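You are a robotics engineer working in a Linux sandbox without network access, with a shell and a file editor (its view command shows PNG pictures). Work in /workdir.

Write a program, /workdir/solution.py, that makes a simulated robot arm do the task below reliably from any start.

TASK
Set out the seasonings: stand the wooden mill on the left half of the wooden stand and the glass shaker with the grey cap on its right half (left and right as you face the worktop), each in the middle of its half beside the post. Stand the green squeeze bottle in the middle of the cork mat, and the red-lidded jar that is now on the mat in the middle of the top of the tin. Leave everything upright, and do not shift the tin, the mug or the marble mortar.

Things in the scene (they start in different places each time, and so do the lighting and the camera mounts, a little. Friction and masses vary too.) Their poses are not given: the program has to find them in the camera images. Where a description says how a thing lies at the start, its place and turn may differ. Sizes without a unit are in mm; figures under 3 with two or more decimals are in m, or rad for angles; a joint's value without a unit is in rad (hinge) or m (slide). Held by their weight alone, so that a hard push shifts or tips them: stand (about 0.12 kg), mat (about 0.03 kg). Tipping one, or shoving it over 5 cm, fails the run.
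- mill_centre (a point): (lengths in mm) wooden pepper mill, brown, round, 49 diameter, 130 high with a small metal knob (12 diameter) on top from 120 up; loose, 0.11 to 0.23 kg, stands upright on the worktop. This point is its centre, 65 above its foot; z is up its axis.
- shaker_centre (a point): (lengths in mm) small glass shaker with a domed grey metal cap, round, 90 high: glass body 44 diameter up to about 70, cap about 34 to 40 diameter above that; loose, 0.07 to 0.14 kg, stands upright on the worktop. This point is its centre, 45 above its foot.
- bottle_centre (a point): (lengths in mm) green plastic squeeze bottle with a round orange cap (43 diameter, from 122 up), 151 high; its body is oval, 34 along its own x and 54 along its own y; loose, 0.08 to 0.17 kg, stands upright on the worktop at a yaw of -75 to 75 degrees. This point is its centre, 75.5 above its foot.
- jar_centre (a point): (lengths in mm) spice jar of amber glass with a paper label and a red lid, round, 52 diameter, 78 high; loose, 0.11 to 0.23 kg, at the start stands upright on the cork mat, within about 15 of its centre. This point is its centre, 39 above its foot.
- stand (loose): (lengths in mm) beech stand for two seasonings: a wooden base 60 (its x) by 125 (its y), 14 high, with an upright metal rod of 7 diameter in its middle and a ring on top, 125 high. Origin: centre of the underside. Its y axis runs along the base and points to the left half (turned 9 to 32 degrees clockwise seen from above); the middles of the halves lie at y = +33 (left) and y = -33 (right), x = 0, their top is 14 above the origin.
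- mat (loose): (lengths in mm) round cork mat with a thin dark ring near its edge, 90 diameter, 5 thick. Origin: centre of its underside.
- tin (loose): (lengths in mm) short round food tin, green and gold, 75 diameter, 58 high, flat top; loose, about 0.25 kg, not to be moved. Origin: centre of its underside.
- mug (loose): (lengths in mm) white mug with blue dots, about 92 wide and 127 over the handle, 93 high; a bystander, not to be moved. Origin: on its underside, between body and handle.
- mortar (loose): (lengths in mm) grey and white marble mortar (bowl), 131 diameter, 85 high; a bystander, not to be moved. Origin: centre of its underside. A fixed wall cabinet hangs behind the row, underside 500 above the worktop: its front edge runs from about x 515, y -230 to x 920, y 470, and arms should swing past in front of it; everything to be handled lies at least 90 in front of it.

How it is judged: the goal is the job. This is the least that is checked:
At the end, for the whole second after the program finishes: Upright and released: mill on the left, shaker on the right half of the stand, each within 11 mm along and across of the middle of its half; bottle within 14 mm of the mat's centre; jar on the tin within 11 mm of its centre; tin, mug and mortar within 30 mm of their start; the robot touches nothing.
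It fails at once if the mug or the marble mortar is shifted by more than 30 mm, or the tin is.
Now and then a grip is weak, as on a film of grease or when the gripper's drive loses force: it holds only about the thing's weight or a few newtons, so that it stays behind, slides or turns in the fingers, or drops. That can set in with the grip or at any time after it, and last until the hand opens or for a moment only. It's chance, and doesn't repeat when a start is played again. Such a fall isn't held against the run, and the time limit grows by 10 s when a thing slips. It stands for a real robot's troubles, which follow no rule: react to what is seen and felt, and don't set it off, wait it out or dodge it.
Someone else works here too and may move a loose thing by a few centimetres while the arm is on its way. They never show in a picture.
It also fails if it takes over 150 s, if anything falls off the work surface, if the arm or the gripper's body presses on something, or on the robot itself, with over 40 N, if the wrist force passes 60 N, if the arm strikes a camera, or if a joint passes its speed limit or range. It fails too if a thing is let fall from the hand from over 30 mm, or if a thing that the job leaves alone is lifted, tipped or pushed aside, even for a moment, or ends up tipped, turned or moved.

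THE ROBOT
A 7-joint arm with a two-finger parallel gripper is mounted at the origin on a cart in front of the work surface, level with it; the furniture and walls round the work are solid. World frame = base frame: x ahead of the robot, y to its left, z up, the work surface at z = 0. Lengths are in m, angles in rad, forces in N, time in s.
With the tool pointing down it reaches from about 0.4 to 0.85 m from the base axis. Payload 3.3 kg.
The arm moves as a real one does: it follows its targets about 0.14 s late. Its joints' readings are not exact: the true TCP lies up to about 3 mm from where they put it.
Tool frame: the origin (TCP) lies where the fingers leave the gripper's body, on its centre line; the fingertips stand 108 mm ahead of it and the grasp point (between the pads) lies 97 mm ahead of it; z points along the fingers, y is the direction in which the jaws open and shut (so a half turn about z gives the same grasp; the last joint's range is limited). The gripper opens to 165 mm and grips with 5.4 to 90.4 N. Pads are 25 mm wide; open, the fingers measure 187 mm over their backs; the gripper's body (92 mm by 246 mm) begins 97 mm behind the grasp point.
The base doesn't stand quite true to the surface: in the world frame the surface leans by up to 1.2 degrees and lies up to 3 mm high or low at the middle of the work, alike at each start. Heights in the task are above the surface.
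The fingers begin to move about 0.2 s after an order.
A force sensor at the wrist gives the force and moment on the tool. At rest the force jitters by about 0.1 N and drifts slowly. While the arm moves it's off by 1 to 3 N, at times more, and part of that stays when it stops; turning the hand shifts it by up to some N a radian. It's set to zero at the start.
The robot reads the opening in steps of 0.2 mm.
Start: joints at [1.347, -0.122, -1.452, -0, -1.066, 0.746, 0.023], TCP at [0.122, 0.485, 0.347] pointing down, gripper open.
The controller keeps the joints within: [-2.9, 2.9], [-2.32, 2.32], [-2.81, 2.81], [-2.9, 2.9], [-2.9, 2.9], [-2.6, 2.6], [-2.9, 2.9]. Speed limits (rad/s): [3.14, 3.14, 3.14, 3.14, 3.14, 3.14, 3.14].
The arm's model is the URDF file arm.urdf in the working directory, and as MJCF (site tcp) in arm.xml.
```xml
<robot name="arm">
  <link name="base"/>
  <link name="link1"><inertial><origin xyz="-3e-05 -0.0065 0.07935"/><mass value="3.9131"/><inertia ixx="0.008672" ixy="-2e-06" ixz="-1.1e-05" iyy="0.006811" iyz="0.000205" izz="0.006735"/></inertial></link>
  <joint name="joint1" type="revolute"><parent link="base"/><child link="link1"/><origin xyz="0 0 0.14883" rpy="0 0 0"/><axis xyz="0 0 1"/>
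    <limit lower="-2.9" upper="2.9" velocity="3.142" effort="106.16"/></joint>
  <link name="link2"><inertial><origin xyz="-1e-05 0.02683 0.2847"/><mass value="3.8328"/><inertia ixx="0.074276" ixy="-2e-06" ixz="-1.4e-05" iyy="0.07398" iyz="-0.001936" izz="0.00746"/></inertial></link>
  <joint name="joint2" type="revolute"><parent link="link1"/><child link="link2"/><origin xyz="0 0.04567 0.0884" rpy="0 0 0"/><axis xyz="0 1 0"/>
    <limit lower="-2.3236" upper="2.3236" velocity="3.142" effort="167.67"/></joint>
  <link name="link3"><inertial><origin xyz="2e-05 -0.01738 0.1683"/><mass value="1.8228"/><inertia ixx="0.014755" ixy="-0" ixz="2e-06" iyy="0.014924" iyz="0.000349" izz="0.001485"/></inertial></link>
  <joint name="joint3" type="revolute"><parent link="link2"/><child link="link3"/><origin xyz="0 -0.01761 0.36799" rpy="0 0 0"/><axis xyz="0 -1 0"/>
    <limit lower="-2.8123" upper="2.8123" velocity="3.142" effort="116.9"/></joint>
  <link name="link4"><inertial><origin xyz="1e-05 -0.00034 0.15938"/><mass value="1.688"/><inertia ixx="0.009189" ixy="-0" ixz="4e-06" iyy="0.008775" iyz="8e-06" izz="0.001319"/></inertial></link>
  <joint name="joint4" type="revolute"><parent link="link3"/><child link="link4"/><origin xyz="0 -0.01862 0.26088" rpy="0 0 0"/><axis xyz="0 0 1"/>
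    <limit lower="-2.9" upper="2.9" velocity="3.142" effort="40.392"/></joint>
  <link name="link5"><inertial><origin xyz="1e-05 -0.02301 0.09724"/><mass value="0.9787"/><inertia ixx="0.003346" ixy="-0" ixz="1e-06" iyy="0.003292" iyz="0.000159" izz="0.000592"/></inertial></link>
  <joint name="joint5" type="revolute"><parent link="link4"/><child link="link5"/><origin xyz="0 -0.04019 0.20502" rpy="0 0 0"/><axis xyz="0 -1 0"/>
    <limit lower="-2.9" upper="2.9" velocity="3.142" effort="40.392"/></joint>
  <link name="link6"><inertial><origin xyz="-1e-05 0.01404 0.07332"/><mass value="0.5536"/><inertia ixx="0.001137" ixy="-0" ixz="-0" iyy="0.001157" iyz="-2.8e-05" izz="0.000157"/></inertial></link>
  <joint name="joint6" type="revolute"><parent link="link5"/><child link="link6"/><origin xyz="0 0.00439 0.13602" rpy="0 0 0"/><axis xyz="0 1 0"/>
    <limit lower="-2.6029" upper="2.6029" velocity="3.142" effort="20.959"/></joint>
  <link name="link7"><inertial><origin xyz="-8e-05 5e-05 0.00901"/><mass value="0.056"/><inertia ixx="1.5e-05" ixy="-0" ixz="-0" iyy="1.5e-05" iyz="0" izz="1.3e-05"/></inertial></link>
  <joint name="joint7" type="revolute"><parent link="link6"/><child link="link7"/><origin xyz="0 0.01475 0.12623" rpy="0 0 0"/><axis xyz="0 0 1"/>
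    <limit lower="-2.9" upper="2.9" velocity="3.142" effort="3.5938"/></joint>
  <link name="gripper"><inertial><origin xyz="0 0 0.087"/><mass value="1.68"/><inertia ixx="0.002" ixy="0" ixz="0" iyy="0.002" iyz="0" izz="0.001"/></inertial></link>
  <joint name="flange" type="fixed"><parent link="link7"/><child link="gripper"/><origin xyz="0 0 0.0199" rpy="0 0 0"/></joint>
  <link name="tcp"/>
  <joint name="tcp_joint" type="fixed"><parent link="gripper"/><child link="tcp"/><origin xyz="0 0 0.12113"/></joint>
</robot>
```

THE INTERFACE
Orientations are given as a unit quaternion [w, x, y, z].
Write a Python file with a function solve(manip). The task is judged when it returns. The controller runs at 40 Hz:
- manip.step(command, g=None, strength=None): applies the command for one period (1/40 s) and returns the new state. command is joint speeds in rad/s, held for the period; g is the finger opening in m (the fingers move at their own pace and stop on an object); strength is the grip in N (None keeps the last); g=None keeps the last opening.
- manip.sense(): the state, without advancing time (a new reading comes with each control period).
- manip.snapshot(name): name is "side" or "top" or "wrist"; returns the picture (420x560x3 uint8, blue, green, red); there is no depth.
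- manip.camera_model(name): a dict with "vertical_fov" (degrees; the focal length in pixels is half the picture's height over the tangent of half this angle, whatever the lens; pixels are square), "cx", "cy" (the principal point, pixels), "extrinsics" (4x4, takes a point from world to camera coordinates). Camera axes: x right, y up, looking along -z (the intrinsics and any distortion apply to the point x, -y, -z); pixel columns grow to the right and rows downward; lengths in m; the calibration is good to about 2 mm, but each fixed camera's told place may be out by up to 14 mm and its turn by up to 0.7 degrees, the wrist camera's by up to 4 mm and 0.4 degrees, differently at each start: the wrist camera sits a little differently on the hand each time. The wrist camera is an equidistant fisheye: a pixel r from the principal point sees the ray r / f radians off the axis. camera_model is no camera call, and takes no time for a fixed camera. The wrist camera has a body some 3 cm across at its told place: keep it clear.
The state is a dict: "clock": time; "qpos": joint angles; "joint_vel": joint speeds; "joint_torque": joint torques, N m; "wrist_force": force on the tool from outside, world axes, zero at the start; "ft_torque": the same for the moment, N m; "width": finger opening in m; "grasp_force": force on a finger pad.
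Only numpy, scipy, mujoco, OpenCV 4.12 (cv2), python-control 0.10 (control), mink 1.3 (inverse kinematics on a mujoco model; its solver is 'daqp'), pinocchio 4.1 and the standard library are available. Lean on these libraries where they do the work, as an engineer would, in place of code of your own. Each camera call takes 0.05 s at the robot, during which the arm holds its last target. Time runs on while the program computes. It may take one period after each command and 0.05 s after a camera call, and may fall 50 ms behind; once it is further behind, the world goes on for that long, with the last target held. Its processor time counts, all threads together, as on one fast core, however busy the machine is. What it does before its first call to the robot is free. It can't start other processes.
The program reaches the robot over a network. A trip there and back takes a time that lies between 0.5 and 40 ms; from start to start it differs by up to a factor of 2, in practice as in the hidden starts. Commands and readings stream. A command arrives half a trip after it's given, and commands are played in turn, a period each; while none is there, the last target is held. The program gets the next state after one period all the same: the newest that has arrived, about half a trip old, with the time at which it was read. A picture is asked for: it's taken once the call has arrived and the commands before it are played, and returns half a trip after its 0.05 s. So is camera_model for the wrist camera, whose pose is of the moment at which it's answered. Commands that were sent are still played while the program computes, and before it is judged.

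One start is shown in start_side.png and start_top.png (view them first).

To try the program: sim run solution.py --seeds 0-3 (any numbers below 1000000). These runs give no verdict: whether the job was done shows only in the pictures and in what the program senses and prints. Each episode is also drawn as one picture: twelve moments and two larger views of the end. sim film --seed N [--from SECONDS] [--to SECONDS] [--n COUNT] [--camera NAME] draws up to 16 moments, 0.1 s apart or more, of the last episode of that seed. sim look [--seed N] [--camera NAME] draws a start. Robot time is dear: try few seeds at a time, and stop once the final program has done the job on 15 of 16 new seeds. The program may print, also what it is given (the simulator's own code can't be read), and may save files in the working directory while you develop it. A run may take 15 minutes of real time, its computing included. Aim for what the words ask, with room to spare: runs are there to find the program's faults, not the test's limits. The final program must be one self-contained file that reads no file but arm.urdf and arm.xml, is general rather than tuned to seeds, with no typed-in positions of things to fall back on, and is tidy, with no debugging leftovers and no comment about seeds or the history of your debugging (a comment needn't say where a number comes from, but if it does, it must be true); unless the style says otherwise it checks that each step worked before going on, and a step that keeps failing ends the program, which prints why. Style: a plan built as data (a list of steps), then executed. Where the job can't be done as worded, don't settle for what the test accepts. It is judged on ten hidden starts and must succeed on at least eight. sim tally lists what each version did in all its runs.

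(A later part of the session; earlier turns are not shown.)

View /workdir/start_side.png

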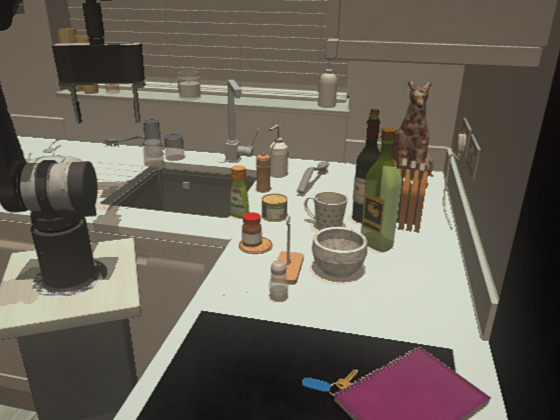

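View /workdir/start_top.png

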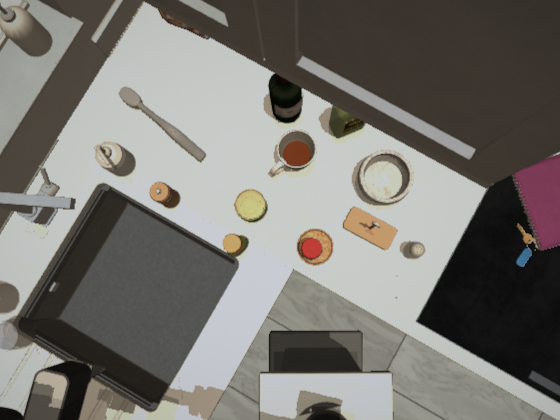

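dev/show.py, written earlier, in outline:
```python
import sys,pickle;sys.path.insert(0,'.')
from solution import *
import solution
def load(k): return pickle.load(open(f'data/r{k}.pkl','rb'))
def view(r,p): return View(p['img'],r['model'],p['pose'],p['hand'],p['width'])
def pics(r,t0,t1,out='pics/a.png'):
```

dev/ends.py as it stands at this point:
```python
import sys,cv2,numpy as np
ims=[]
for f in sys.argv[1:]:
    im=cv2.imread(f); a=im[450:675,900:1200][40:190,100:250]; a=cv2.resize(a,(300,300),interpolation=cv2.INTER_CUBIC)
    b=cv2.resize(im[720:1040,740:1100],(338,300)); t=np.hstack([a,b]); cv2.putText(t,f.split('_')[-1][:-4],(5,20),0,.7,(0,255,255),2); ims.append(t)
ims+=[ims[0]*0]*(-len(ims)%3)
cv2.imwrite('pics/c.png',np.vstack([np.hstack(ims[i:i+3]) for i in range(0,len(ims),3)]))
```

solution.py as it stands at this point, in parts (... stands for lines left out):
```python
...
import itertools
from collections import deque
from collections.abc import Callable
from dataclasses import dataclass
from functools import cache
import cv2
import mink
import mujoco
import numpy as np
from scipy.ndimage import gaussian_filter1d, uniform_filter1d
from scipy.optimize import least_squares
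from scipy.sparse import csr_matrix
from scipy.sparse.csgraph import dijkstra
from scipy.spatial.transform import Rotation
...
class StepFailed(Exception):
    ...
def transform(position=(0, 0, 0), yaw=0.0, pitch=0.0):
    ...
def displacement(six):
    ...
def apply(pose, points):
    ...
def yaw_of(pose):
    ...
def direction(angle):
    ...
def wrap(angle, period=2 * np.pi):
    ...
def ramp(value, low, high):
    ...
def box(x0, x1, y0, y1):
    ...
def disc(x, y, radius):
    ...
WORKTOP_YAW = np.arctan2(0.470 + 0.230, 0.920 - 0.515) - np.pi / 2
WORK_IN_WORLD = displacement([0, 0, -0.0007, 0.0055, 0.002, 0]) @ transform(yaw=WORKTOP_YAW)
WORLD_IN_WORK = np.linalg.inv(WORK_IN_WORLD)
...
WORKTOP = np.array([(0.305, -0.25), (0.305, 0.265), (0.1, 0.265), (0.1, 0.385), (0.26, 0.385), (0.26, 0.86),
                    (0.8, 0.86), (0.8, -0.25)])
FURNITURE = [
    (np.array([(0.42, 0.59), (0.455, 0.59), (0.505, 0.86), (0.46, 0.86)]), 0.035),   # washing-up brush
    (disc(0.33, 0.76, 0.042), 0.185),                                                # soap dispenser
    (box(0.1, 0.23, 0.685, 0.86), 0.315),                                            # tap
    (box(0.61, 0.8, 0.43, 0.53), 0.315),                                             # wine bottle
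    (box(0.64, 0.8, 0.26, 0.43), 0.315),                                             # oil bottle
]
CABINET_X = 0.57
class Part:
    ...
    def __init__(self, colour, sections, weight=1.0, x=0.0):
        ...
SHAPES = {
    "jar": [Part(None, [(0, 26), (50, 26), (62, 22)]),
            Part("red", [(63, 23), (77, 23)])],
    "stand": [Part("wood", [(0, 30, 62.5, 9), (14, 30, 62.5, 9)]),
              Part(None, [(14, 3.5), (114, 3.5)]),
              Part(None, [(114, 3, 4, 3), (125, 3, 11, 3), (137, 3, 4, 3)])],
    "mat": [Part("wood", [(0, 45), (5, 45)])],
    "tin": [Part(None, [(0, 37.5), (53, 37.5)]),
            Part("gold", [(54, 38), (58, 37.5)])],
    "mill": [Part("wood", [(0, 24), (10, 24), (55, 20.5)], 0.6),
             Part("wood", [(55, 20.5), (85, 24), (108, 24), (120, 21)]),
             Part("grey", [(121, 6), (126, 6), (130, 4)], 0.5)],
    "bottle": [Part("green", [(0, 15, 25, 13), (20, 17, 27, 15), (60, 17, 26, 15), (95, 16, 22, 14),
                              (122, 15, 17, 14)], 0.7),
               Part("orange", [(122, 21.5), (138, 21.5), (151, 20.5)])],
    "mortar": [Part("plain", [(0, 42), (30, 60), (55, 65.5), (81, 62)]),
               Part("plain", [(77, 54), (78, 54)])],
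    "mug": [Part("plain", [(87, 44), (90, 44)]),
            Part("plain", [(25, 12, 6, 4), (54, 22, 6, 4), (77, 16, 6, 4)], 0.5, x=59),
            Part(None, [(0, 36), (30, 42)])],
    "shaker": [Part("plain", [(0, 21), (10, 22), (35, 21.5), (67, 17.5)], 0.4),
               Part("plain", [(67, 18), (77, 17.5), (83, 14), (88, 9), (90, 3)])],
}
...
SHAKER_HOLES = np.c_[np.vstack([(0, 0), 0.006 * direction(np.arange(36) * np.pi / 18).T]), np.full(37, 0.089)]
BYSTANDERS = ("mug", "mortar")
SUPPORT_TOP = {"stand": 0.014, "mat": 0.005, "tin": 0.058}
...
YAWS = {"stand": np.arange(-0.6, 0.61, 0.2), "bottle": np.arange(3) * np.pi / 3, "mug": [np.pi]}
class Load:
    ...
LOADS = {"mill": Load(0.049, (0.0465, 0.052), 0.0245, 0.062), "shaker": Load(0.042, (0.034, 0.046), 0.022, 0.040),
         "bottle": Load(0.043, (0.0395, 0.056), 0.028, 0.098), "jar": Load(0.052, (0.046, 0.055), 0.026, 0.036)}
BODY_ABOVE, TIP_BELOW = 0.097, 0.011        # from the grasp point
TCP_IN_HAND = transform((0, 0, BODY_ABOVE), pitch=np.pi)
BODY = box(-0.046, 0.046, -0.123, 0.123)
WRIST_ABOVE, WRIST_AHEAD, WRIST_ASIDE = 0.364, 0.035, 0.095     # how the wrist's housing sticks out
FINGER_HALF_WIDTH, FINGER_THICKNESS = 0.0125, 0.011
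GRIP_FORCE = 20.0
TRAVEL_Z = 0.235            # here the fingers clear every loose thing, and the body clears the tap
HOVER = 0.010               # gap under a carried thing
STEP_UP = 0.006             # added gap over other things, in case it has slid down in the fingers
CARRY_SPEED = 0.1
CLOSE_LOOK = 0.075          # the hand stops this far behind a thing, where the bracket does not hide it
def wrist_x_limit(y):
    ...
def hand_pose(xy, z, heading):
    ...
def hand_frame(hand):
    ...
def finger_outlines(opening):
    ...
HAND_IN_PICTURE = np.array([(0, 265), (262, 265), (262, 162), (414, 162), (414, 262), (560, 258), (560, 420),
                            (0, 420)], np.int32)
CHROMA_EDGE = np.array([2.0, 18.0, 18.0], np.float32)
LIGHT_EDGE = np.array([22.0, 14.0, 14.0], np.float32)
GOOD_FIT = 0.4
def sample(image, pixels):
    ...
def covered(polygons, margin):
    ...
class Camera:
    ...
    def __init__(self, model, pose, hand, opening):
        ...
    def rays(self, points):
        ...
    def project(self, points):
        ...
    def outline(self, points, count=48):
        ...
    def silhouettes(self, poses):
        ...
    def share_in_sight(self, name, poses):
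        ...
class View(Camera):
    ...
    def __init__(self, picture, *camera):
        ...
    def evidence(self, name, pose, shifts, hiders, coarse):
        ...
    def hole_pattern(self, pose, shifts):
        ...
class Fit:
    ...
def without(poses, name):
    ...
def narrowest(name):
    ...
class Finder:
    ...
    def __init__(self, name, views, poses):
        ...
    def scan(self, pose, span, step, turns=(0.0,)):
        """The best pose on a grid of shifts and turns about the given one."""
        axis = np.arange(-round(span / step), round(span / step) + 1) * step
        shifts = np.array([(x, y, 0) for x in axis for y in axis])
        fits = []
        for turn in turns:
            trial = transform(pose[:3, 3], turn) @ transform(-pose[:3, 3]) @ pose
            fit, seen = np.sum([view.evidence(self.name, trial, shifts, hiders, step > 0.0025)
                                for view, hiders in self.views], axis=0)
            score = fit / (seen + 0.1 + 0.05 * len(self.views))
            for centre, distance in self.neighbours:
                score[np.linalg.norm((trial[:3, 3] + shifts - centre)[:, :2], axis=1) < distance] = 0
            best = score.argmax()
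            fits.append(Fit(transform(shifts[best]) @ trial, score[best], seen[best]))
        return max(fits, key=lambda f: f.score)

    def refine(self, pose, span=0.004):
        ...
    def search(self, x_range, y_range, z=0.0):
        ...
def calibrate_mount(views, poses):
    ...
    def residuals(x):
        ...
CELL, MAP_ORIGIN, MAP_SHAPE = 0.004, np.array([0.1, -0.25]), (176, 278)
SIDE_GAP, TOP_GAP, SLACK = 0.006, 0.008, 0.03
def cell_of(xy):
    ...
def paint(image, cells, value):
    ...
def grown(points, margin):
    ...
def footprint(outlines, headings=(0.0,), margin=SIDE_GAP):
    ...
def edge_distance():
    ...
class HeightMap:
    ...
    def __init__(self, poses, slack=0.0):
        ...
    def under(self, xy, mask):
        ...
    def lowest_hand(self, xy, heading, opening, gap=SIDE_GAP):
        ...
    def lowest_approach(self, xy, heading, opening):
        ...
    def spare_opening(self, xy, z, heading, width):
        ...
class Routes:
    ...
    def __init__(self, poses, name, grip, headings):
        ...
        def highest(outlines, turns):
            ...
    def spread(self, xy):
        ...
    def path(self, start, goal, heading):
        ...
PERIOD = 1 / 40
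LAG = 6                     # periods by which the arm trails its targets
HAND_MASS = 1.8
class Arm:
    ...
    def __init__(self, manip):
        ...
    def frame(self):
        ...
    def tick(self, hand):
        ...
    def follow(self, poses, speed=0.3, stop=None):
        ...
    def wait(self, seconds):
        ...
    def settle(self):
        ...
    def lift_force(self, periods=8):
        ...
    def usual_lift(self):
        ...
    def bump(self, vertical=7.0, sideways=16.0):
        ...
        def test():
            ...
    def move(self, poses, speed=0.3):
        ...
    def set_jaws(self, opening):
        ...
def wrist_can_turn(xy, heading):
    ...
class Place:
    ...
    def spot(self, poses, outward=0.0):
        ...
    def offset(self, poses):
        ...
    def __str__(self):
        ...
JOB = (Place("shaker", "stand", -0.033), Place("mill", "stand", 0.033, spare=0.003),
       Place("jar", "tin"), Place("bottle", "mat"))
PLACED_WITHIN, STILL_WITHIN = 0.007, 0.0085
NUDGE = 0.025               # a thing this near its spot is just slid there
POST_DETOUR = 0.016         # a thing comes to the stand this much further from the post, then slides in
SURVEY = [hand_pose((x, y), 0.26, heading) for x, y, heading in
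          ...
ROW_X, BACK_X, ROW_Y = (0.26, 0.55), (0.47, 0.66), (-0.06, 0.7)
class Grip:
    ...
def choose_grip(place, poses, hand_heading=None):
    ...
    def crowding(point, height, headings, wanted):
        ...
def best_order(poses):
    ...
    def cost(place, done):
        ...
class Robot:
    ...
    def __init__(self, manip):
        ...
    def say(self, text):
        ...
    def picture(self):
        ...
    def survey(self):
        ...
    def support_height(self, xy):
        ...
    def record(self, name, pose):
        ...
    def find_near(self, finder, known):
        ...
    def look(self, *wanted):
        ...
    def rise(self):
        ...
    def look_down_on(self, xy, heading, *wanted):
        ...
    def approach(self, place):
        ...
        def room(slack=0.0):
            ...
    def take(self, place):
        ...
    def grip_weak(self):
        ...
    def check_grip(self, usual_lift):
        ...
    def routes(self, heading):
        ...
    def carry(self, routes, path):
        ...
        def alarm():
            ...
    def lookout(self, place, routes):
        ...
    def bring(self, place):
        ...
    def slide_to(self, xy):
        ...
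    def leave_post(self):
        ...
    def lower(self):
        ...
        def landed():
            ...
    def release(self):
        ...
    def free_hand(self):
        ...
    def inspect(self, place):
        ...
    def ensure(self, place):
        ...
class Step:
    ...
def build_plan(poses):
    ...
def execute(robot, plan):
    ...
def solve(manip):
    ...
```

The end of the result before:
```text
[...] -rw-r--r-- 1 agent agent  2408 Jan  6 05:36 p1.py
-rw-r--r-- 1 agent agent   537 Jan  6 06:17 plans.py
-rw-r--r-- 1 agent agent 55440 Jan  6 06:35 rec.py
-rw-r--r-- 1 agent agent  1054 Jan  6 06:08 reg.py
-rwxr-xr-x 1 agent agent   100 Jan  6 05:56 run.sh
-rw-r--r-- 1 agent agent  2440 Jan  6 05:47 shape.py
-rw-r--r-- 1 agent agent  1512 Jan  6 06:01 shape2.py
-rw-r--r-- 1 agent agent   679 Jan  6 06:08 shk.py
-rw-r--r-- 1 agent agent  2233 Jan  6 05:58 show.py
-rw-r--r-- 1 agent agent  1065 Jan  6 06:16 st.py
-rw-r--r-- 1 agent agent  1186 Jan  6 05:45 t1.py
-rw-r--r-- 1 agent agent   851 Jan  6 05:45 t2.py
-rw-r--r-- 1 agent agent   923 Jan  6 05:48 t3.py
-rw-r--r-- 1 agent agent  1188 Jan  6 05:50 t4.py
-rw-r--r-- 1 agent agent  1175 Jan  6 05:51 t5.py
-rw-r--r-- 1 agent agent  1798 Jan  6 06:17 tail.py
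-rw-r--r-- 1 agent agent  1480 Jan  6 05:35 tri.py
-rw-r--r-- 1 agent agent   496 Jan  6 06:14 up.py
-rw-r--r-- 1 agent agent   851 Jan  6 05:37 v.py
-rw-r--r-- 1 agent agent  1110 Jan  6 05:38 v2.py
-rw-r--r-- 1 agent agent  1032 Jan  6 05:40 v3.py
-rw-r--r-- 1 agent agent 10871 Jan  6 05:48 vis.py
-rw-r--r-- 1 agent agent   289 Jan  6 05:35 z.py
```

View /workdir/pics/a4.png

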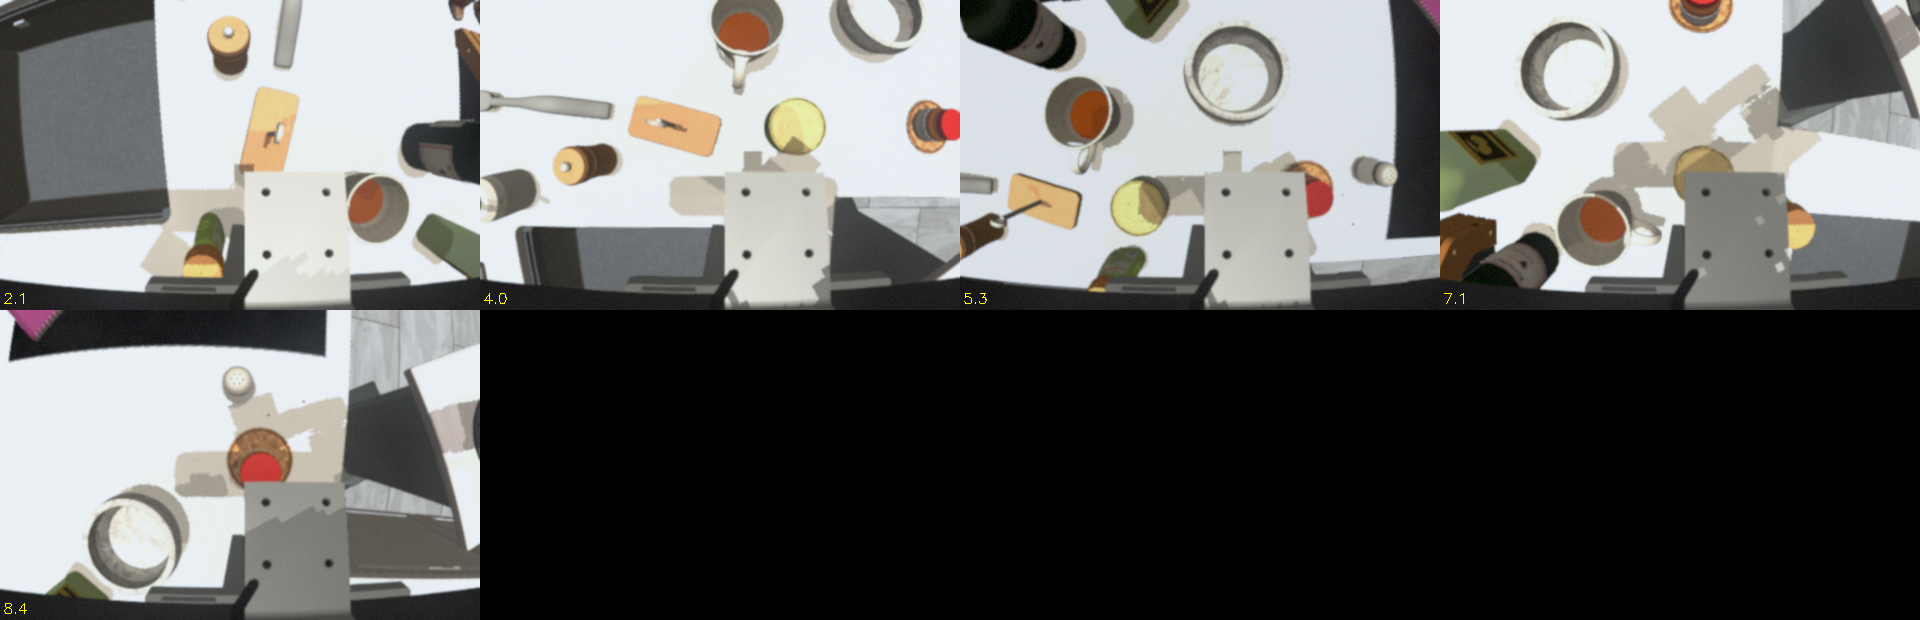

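```bash
cd /workdir && cat dev/mug.py dev/reg.py; cat > dev/by.py <<'E'
import sys;sys.path.insert(0,'dev')
from show import *
keys=sys.argv[1:]; tiles=[]
for k in keys:
    r=load(k); P0=next(p['before'] for p in r['pics'] if p['before'])
    p=r['pics'][2]; p=dict(p,pose=p['pose']@r['mount']); v=view(r,p); im=p['img'].copy()
    for d,part,o,px in v.silhouettes({n:P0[n] for n in('mug','mortar','tin')}):
        cv2.polylines(im,[np.round(px).astype(np.int32)],True,(255,0,0))
    im=im[:240,160:560].copy(); cv2.putText(im,k,(3,233),0,.5,(0,0,255)); tiles.append(im)
    best={}
    for l in r['log'][::2]:
        if not l['held']: continue
        h=l['hand']; L=LOADS[l['held']]; foot=h[2]-L.grip
        pts=np.vstack([disc(*h[:2],L.radius)]+[o@transform(yaw=h[3])[:2,:2].T+h[:2] for o in finger_outlines(L.width)])
        for n in('mug','mortar'):
            for part in SHAPES[n]:
                q=apply(P0[n],part.points)
                if foot>q[:,2].max(): continue
                hull=cv2.convexHull(q[:,:2].astype(np.float32))
                d=min(-cv2.pointPolygonTest(hull,(float(x),float(y)),True) for x,y in pts)
                best[n]=min(best.get(n,(9,)),(round(d*1e3,1) ,l['held'])) if n in best else (round(d*1e3,1),l['held'])
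    print(k,best, 'mug yaw',round(yaw_of(P0['mug']),2))
tiles+=[tiles[0]*0]*(-len(tiles)%5)
cv2.imwrite('pics/d.png',np.vstack([np.hstack(tiles[i:i+5]) for i in range(0,len(tiles),5)]))
E
OMP_NUM_THREADS=1 python dev/by.py 26341 32097 42030 31824 82102 46030 14030 73927 28487 33279 55771 60197 50622 68075 76272 99907 8939
```

View /workdir/pics/d.png

```text
import sys;sys.path.insert(0,'dev')
from show import *
n=sys.argv[1];items=[]
for k in "72780 85050 83505 13810 99907 76272".split():
    r=load(k);V=[view(r,p) for p in r['pics']][:20];P=dict([p for p in r['pics'] if 'after' in p][0]['before']);P.pop('mug')
    V[:5]=[View(p['img'],r['model'],p['pose']@r['mount'],p['hand'],p['width']) for p in r['pics'][:5]]
    f=Finder(n,V[:5],P).search(BACK_X,ROW_Y);F=Finder(n,V,{});items.append([F,f.pose,Finder(n,V[:5],P)])
mk,p={'mug':(lambda p:[Part("plain",[(p[0]-1,p[1]),(p[0],p[1])]),Part("plain",[(p[2],p[3],p[4],4),(p[7],p[8],p[4],4),(p[5],p[9],p[4],4)],.5,x=p[6]),Part(None,[(0,36),(30,42)])],[91,44,28,12,6,80,61,60,20,12]),
'mortar':(lambda p:[Part("plain",[(0,p[0]),(30,p[1]),(55,p[2]),(p[3],p[4])]),Part("plain",[(p[5]-1,p[6]),(p[5],p[6])])],[42,60,65.5,78,62,83,54])}[n];p=np.array(p,float)
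def sc(p):
    SHAPES[n]=mk(p); return np.mean([f.scan(x,0,.001).score for f,x,_ in items])
for st in (2,1,1):
    sc(p)
    for it in items: it[1]=it[0].refine(it[1],.008).pose
    b=sc(p);print(b)
    for i in range(len(p)):
        for d in (st,-st,2*st,-2*st):
            q=p.copy();q[i]+=d;s=sc(q)
            if s>b+.001:p,b=q,s
print(n,sc(p),p)
tiles=[]
for F,x,S in items:
    g=S.search(BACK_X,ROW_Y);print(np.degrees(yaw_of(x)).round(),np.degrees(wrap(yaw_of(g.pose)-yaw_of(x))).round(),(g.pose-x)[:2,3]*1e3,x[:2,3],round(g.score,2))
import sys,time;sys.path.insert(0,'dev')
from show import *
def survey(k):
    r=load(k);V=[view(r,p) for p in r['pics'] if 'after' not in p];P={};line=k;t=time.time()
    ref=[p for p in r['pics'] if 'after' in p][0]['before']
    for n in SHAPES:
        F=Finder(n,V,P);rng=BACK_X if n in BYSTANDERS else ROW_X
        f=F.search(rng,ROW_Y,.005*(n=='jar'));F.neighbours.append((f.pose[:3,3],.04 if n!='stand' else .08));g=F.search(rng,ROW_Y,.005*(n=='jar'));P[n]=f.pose
        d=np.linalg.norm((f.pose-ref[n])[:2,3])*1e3
        line+=f' {n} {f.score:.2f}/{g.score:.2f} s{f.seen:.1f}'+(f' D{d:.0f}' if d>5 else '')
    return line
def looks(k):
    r=load(k);out={}
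    for p in r['pics']:
        for n in p['wanted']:
            f=Finder(n,[view(r,p)],p['after']).refine(p['after'][n]);out.setdefault(n,[]).append(f.score)
    return k+' '+' '.join(f'{n} {min(s):.2f}' for n,s in sorted(out.items()))
if __name__=='__main__':
    from multiprocessing import Pool
    with Pool(4) as P: print('\n'.join(P.map(globals()[sys.argv[1]],sys.argv[2:])))
26341 {'mug': (16.0, 'shaker'), 'mortar': (54.2, 'jar')} mug yaw -2.47
32097 {'mug': (16.1, 'mill'), 'mortar': (96.9, 'shaker')} mug yaw 3.14
42030 {'mug': (35.5, 'jar'), 'mortar': (67.8, 'jar')} mug yaw -2.22
31824 {'mug': (53.7, 'shaker'), 'mortar': (16.4, 'bottle')} mug yaw 1.31
82102 {'mug': (40.2, 'shaker'), 'mortar': (66.4, 'jar')} mug yaw 3.14
46030 {'mug': (74.6, 'jar'), 'mortar': (52.6, 'mill')} mug yaw -2.39
14030 {'mug': (39.1, 'jar'), 'mortar': (20.3, 'jar')} mug yaw 1.02
73927 {'mug': (41.7, 'jar'), 'mortar': (30.1, 'mill')} mug yaw -2.89
28487 {'mug': (26.4, 'jar'), 'mortar': (24.2, 'bottle')} mug yaw -2.81
33279 {'mug': (88.7, 'shaker'), 'mortar': (44.8, 'jar')} mug yaw -2.22
55771 {'mug': (43.7, 'jar'), 'mortar': (48.8, 'mill')} mug yaw 2.97
60197 {'mug': (61.3, 'jar'), 'mortar': (35.3, 'mill')} mug yaw 1.31
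50622 {'mug': (25.0, 'shaker'), 'mortar': (42.8, 'jar')} mug yaw 3.06
68075 {'mug': (40.0, 'mill'), 'mortar': (28.4, 'mill')} mug yaw 2.64
76272 {'mug': (39.7, 'jar'), 'mortar': (11.2, 'mill')} mug yaw -2.97
99907 {'mug': (34.6, 'shaker'), 'mortar': (68.8, 'jar')} mug yaw 2.97
8939 {'mug': (32.7, 'jar'), 'mortar': (64.2, 'mill')} mug yaw -2.97
```

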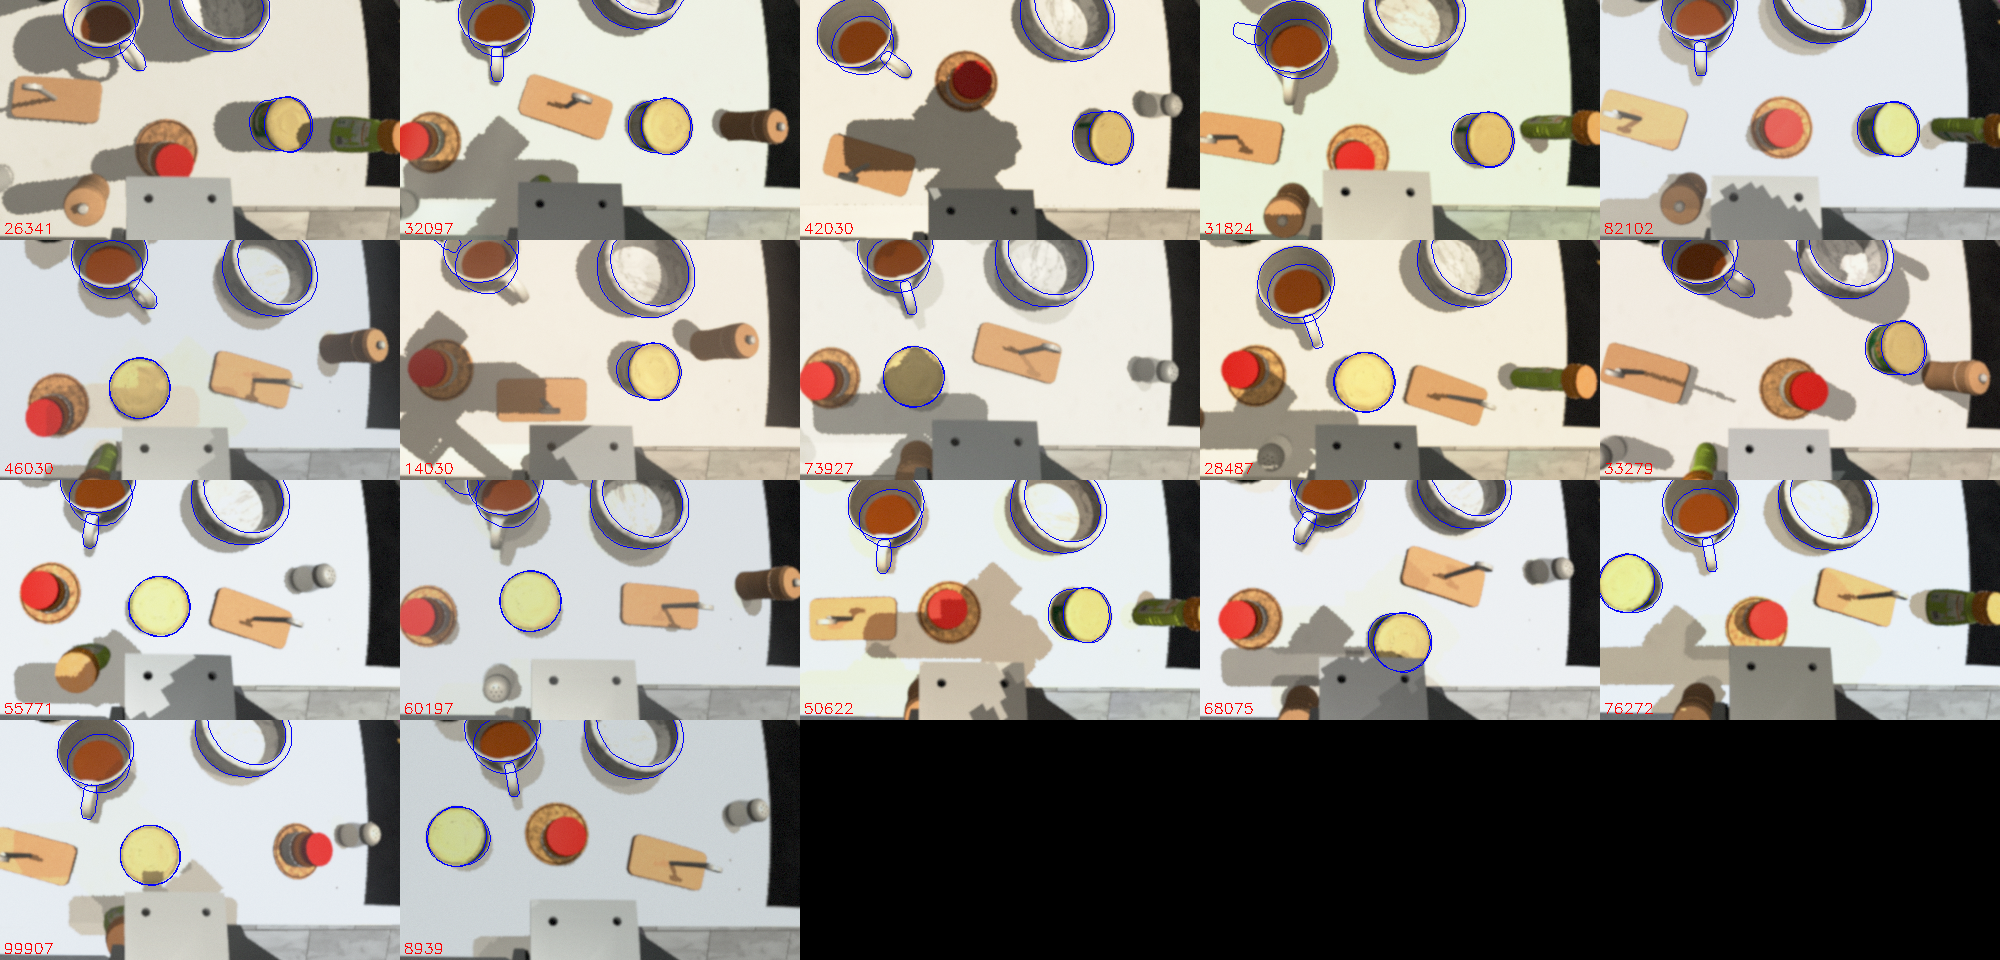

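```bash
cd /workdir && sed -n 335,352p solution.py; cat > dev/by2.py <<'E'
import sys;sys.path.insert(0,'dev')
from show import *
def f(k):
    r=load(k); P0=next(p['before'] for p in r['pics'] if p['before'])
    V=[view(r,dict(p,pose=p['pose']@r['mount'])) for p in r['pics'] if 'after' not in p]
    F=Finder('mug',V,P0); ys=np.arange(0,2*np.pi,.1); out=[]
    for y in ys:
        g=F.scan(transform(P0['mug'][:3,3],y),.003,.0015); out.append((g.score,g.score*(g.seen+.1+.05*len(V))))
    o=np.array(out); s=k+f' rec {yaw_of(P0["mug"])%(2*np.pi):.2f}'
    for j in (0,1):
        i=o[:,j].argmax(); far=np.abs(wrap(ys-ys[i]))>.45; base=np.median(o[:,j])
        s+=f' | yaw {ys[i]:.1f} gain {o[i,j]-base:.3f} next {o[far,j].max()-base:.3f} at {ys[far][o[far,j].argmax()]:.1f}'
    return s
from multiprocessing import Pool
with Pool(4) as P: print('\n'.join(P.map(f,sys.argv[1:])))
E
OMP_NUM_THREADS=1 python dev/by2.py 26341 32097 42030 31824 82102 46030 14030 73927 28487 33279 55771 60197 50622 68075 76272 99907 8939 83505 13810 72780 85050
```

```text

@dataclass
class Fit:
    pose: np.ndarray
    score: float
    seen: float


def without(poses, name):
    return {other: pose for other, pose in poses.items() if other != name}


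def narrowest(name):
    """Half a thing's width where it is narrowest, seen from above."""
    return np.vstack([part.points for part in SHAPES[name]]).max(0)[:2].min()


class Finder:
26341 rec 3.81 | yaw 3.8 gain 0.073 next 0.056 at 1.1 | yaw 3.8 gain 0.541 next 0.247 at 3.3
32097 rec 3.14 | yaw 1.1 gain 0.071 next 0.062 at 3.1 | yaw 3.1 gain 0.479 next 0.066 at 3.7
42030 rec 4.06 | yaw 4.0 gain 0.097 next 0.097 at 0.6 | yaw 4.0 gain 0.637 next 0.075 at 4.5
31824 rec 1.31 | yaw 0.6 gain 0.068 next 0.051 at 3.0 | yaw 3.0 gain 0.297 next 0.057 at 3.9
82102 rec 3.14 | yaw 0.7 gain 0.055 next 0.053 at 3.2 | yaw 3.2 gain 0.467 next 0.064 at 2.7
46030 rec 3.89 | yaw 3.9 gain 0.066 next 0.050 at 5.7 | yaw 3.9 gain 0.523 next 0.089 at 3.4
14030 rec 1.02 | yaw 1.1 gain 0.071 next 0.058 at 0.2 | yaw 3.9 gain 0.514 next 0.123 at 0.2
73927 rec 3.39 | yaw 3.4 gain 0.066 next 0.057 at 1.2 | yaw 3.4 gain 0.563 next 0.152 at 2.9
28487 rec 3.47 | yaw 0.4 gain 0.058 next 0.040 at 3.4 | yaw 3.4 gain 0.290 next 0.081 at 2.9
33279 rec 4.06 | yaw 4.1 gain 0.072 next 0.059 at 5.6 | yaw 4.1 gain 0.537 next 0.083 at 3.6
55771 rec 2.97 | yaw 3.0 gain 0.050 next 0.049 at 0.4 | yaw 3.0 gain 0.505 next 0.086 at 3.6
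60197 rec 1.31 | yaw 1.4 gain 0.051 next 0.039 at 0.4 | yaw 3.0 gain 0.344 next 0.079 at 1.3
50622 rec 3.06 | yaw 0.8 gain 0.070 next 0.041 at 1.3 | yaw 3.0 gain 0.353 next 0.103 at 3.5
68075 rec 2.64 | yaw 6.2 gain 0.064 next 0.047 at 5.4 | yaw 2.7 gain 0.345 next 0.113 at 3.3
76272 rec 3.31 | yaw 3.3 gain 0.081 next 0.058 at 0.8 | yaw 3.3 gain 0.499 next 0.091 at 4.6
99907 rec 2.97 | yaw 0.8 gain 0.054 next 0.040 at 0.2 | yaw 3.0 gain 0.320 next 0.080 at 4.1
8939 rec 3.31 | yaw 3.3 gain 0.099 next 0.068 at 1.3 | yaw 3.3 gain 0.630 next 0.078 at 2.8
83505 rec 3.81 | yaw 3.7 gain 0.065 next 0.027 at 0.5 | yaw 3.7 gain 0.305 next 0.113 at 4.3
13810 rec 3.06 | yaw 3.0 gain 0.066 next 0.046 at 1.0 | yaw 3.0 gain 0.306 next 0.059 at 3.5
72780 rec 3.47 | yaw 3.4 gain 0.070 next 0.032 at 0.7 | yaw 3.4 gain 0.338 next 0.061 at 3.9
85050 rec 3.64 | yaw 3.6 gain 0.078 next 0.055 at 5.5 | yaw 3.6 gain 0.331 next 0.040 at 5.5
```

```bash
cd /workdir && python - <<'E'
s=open('solution.py').read()
old='''            fits.append(Fit(transform(shifts[best]) @ trial, score[best], seen[best]))
        return max(fits, key=lambda f: f.score)
'''
new='''            fits.append(Fit(transform(shifts[best]) @ trial, score[best], seen[best]))
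        # The score is an average, which is best with the mug's faint handle out of sight; so its turn goes by the sum.
        return max(fits, key=lambda f: f.score * f.seen if self.name == "mug" else f.score)
'''
assert old in s
open('solution.py','w').write(s.replace(old,new))
E
cat > dev/by3.py <<'E'
import sys;sys.path.insert(0,'dev')
from show import *
import types
def f(k):
    r=load(k); P0=next(p['before'] for p in r['pics'] if p['before'])
    pics=[p for p in r['pics'] if 'after' not in p]; it=iter(pics)
    R=Robot.__new__(Robot); R.mount_error=np.eye(4); R.rise=lambda:None; R.arm=types.SimpleNamespace(move=lambda *a,**k:None)
    R.picture=lambda:view(r,next(it)); solution.SURVEY=[0]*len(pics); R.survey()
    p=pics[2]; v=view(r,dict(p,pose=p['pose']@R.mount_error)); im=p['img'].copy()
    for d,part,o,px in v.silhouettes(R.poses): cv2.polylines(im,[np.round(px).astype(np.int32)],True,(255,0,0))
    im=im[:240,160:560].copy(); cv2.putText(im,k,(3,233),0,.5,(0,0,255))
    return f"{k} mug yaw {yaw_of(R.poses['mug'])%(2*np.pi):.2f} maxdiff {max(np.linalg.norm((R.poses[n]-P0[n])[:2,3]) for n in P0)*1e3:.1f}",im
from multiprocessing import Pool
with Pool(4) as P: o=P.map(f,sys.argv[1:])
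print('\n'.join(a for a,_ in o)); tiles=[b for _,b in o]; tiles+=[tiles[0]*0]*(-len(tiles)%5)
cv2.imwrite('pics/d.png',np.vstack([np.hstack(tiles[i:i+5]) for i in range(0,len(tiles),5)]))
E
OMP_NUM_THREADS=1 python dev/by3.py 26341 32097 42030 31824 82102 46030 14030 73927 28487 33279 55771 60197 50622 68075 76272 99907 8939 83505 13810 72780; awk 'length>120' solution.py
```

View /workdir/pics/d.png

```text
26341 mug yaw 3.81 maxdiff 0.0
32097 mug yaw 3.14 maxdiff 0.0
42030 mug yaw 4.06 maxdiff 0.0
31824 mug yaw 3.06 maxdiff 0.5
82102 mug yaw 3.14 maxdiff 0.5
46030 mug yaw 3.89 maxdiff 0.7
14030 mug yaw 3.89 maxdiff 0.5
73927 mug yaw 3.39 maxdiff 32.1
28487 mug yaw 3.47 maxdiff 0.7
33279 mug yaw 4.14 maxdiff 2.8
55771 mug yaw 2.97 maxdiff 0.7
60197 mug yaw 2.97 maxdiff 0.5
50622 mug yaw 3.06 maxdiff 0.7
68075 mug yaw 2.64 maxdiff 0.7
76272 mug yaw 3.31 maxdiff 0.5
99907 mug yaw 2.97 maxdiff 0.5
8939 mug yaw 3.31 maxdiff 0.5
83505 mug yaw 3.72 maxdiff 3.2
13810 mug yaw 3.06 maxdiff 1.8
72780 mug yaw 3.39 maxdiff 1.0
```

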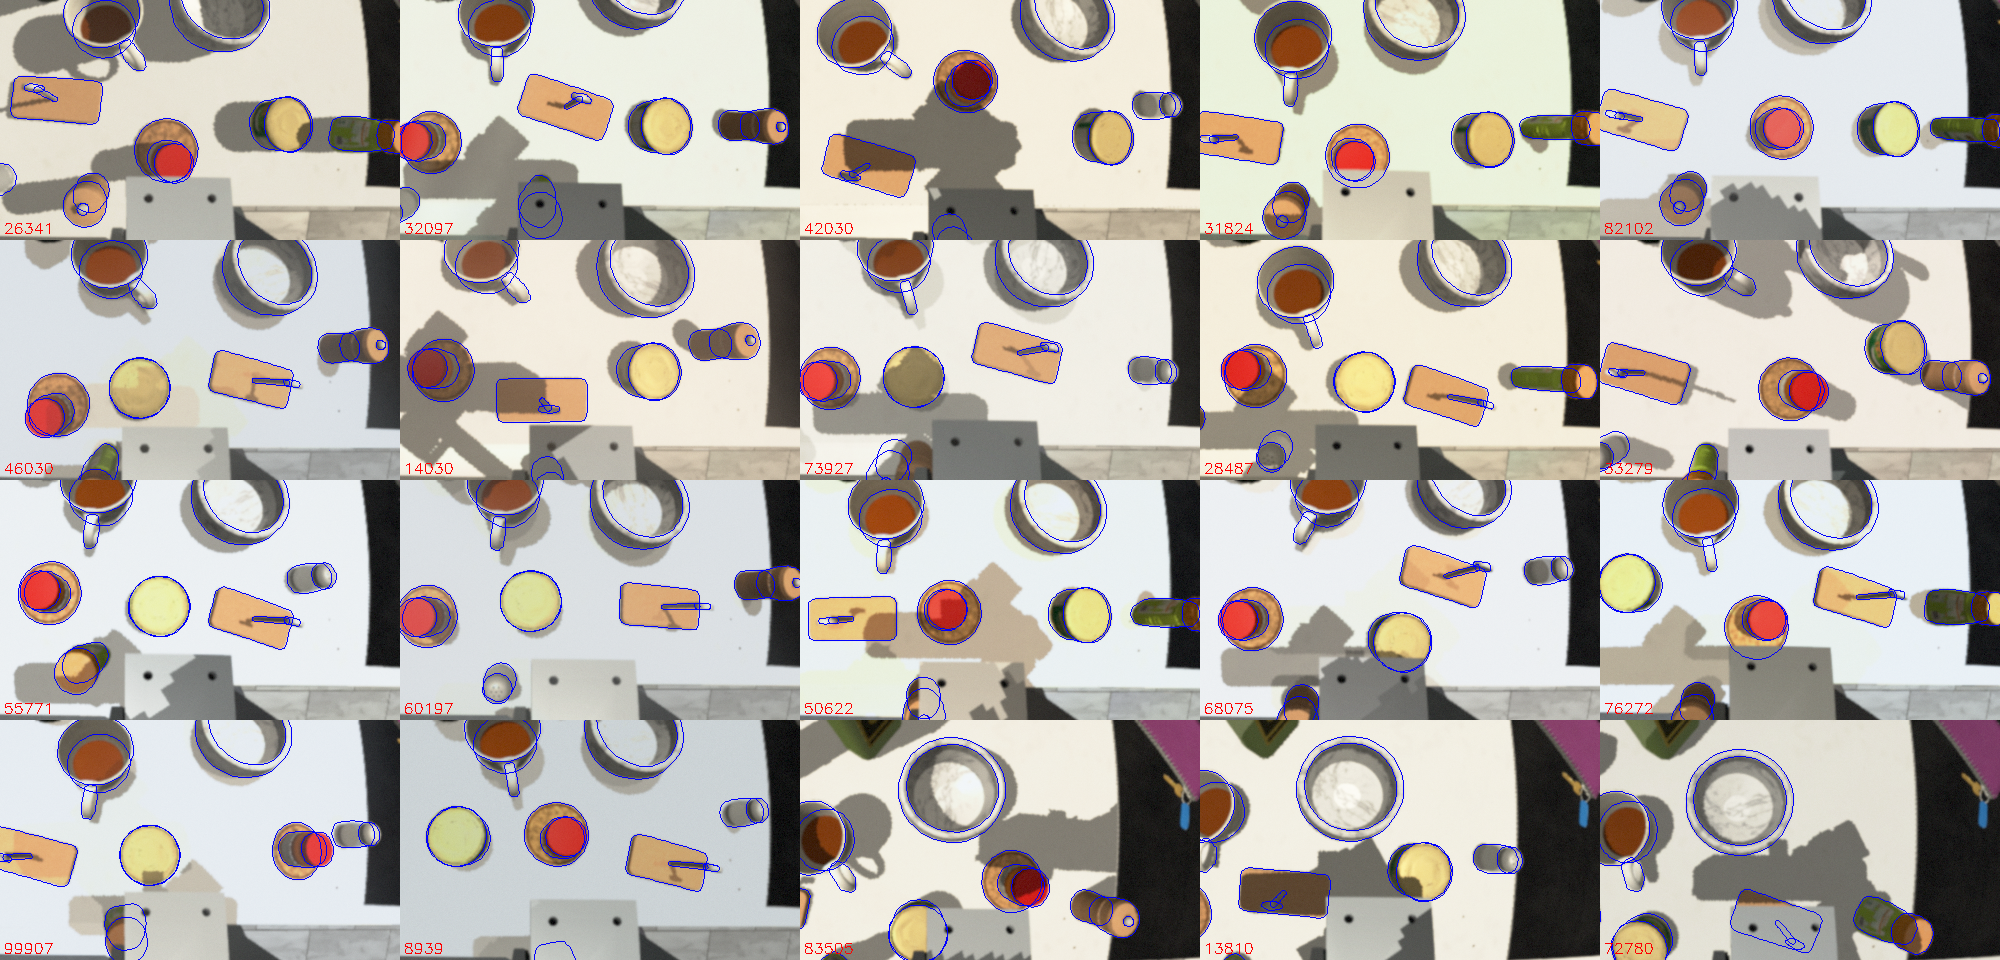

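```bash
cd /workdir && sim run solution.py --seeds 104-107 | grep -v -E " s  (stand|check|survey|leave)"; OMP_NUM_THREADS=1 python dev/ends.py pics/film_*_10[4-7].png; sim tally | tail -1
```

View /workdir/pics/c.png

```text
seed 104: ran (91.62 s, 10.57 s of it while the program computed)
  peaks (forces smoothed over 0.04 s; joint_speed as a share of its limit): {'wrist_N': 13.92, 'joint_speed': 0.64}
  printed:
     38.4 s  the mill stands 3.3 mm from its spot
     53.6 s  the jar stands 1.2 mm from its spot
     71.5 s  the shaker stands 1.3 mm from its spot
     86.3 s  the bottle stands 0.9 mm from its spot
     90.3 s  done
seed 105: ran (97.09 s, 9.84 s of it while the program computed)
  peaks (forces smoothed over 0.04 s; joint_speed as a share of its limit): {'wrist_N': 14.23, 'joint_speed': 0.64}; upsets: ['mill was moved 29 mm at 22.0 s']
  printed:
     23.2 s  the mill is 29 mm from where it was expected
     36.8 s  the mill stands 3.5 mm from its spot
     56.2 s  the jar stands 3.1 mm from its spot
     74.9 s  the bottle stands 2.7 mm from its spot
     91.1 s  the shaker stands 3.4 mm from its spot
     95.8 s  done
seed 106: ran (102.56 s, 10.31 s of it while the program computed)
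  peaks (forces smoothed over 0.04 s; joint_speed as a share of its limit): {'wrist_N': 13.89, 'joint_speed': 0.73}
  printed:
     35.0 s  the jar stands 3.4 mm from its spot
     51.9 s  the mill stands 2.8 mm from its spot
     65.8 s  failed: the bottle stands 7 mm from its spot
     77.5 s  failed: the shaker slipped
     96.4 s  the shaker stands 2.6 mm from its spot
    101.3 s  done
seed 107: ran (86.63 s, 10.22 s of it while the program computed)
  peaks (forces smoothed over 0.04 s; joint_speed as a share of its limit): {'wrist_N': 14.23, 'joint_speed': 0.63}
  printed:
     35.7 s  the shaker stands 2.0 mm from its spot
     52.4 s  the mill stands 2.7 mm from its spot
     68.8 s  the jar stands 2.3 mm from its spot
     81.6 s  the bottle stands 1.1 mm from its spot
     85.3 s  done
seed 104 drawn, picture: /workdir/pics/film_39_104.png
seed 105 drawn, picture: /workdir/pics/film_39_105.png
seed 106 drawn, picture: /workdir/pics/film_39_106.png
seed 107 drawn, picture: /workdir/pics/film_39_107.png
4 run
version 12, solution.py as it stands: 4 runs, on seeds 104-107; peak wrist force 14 N, highest fall 0 mm, largest shift of a thing to be left alone 0 mm
```

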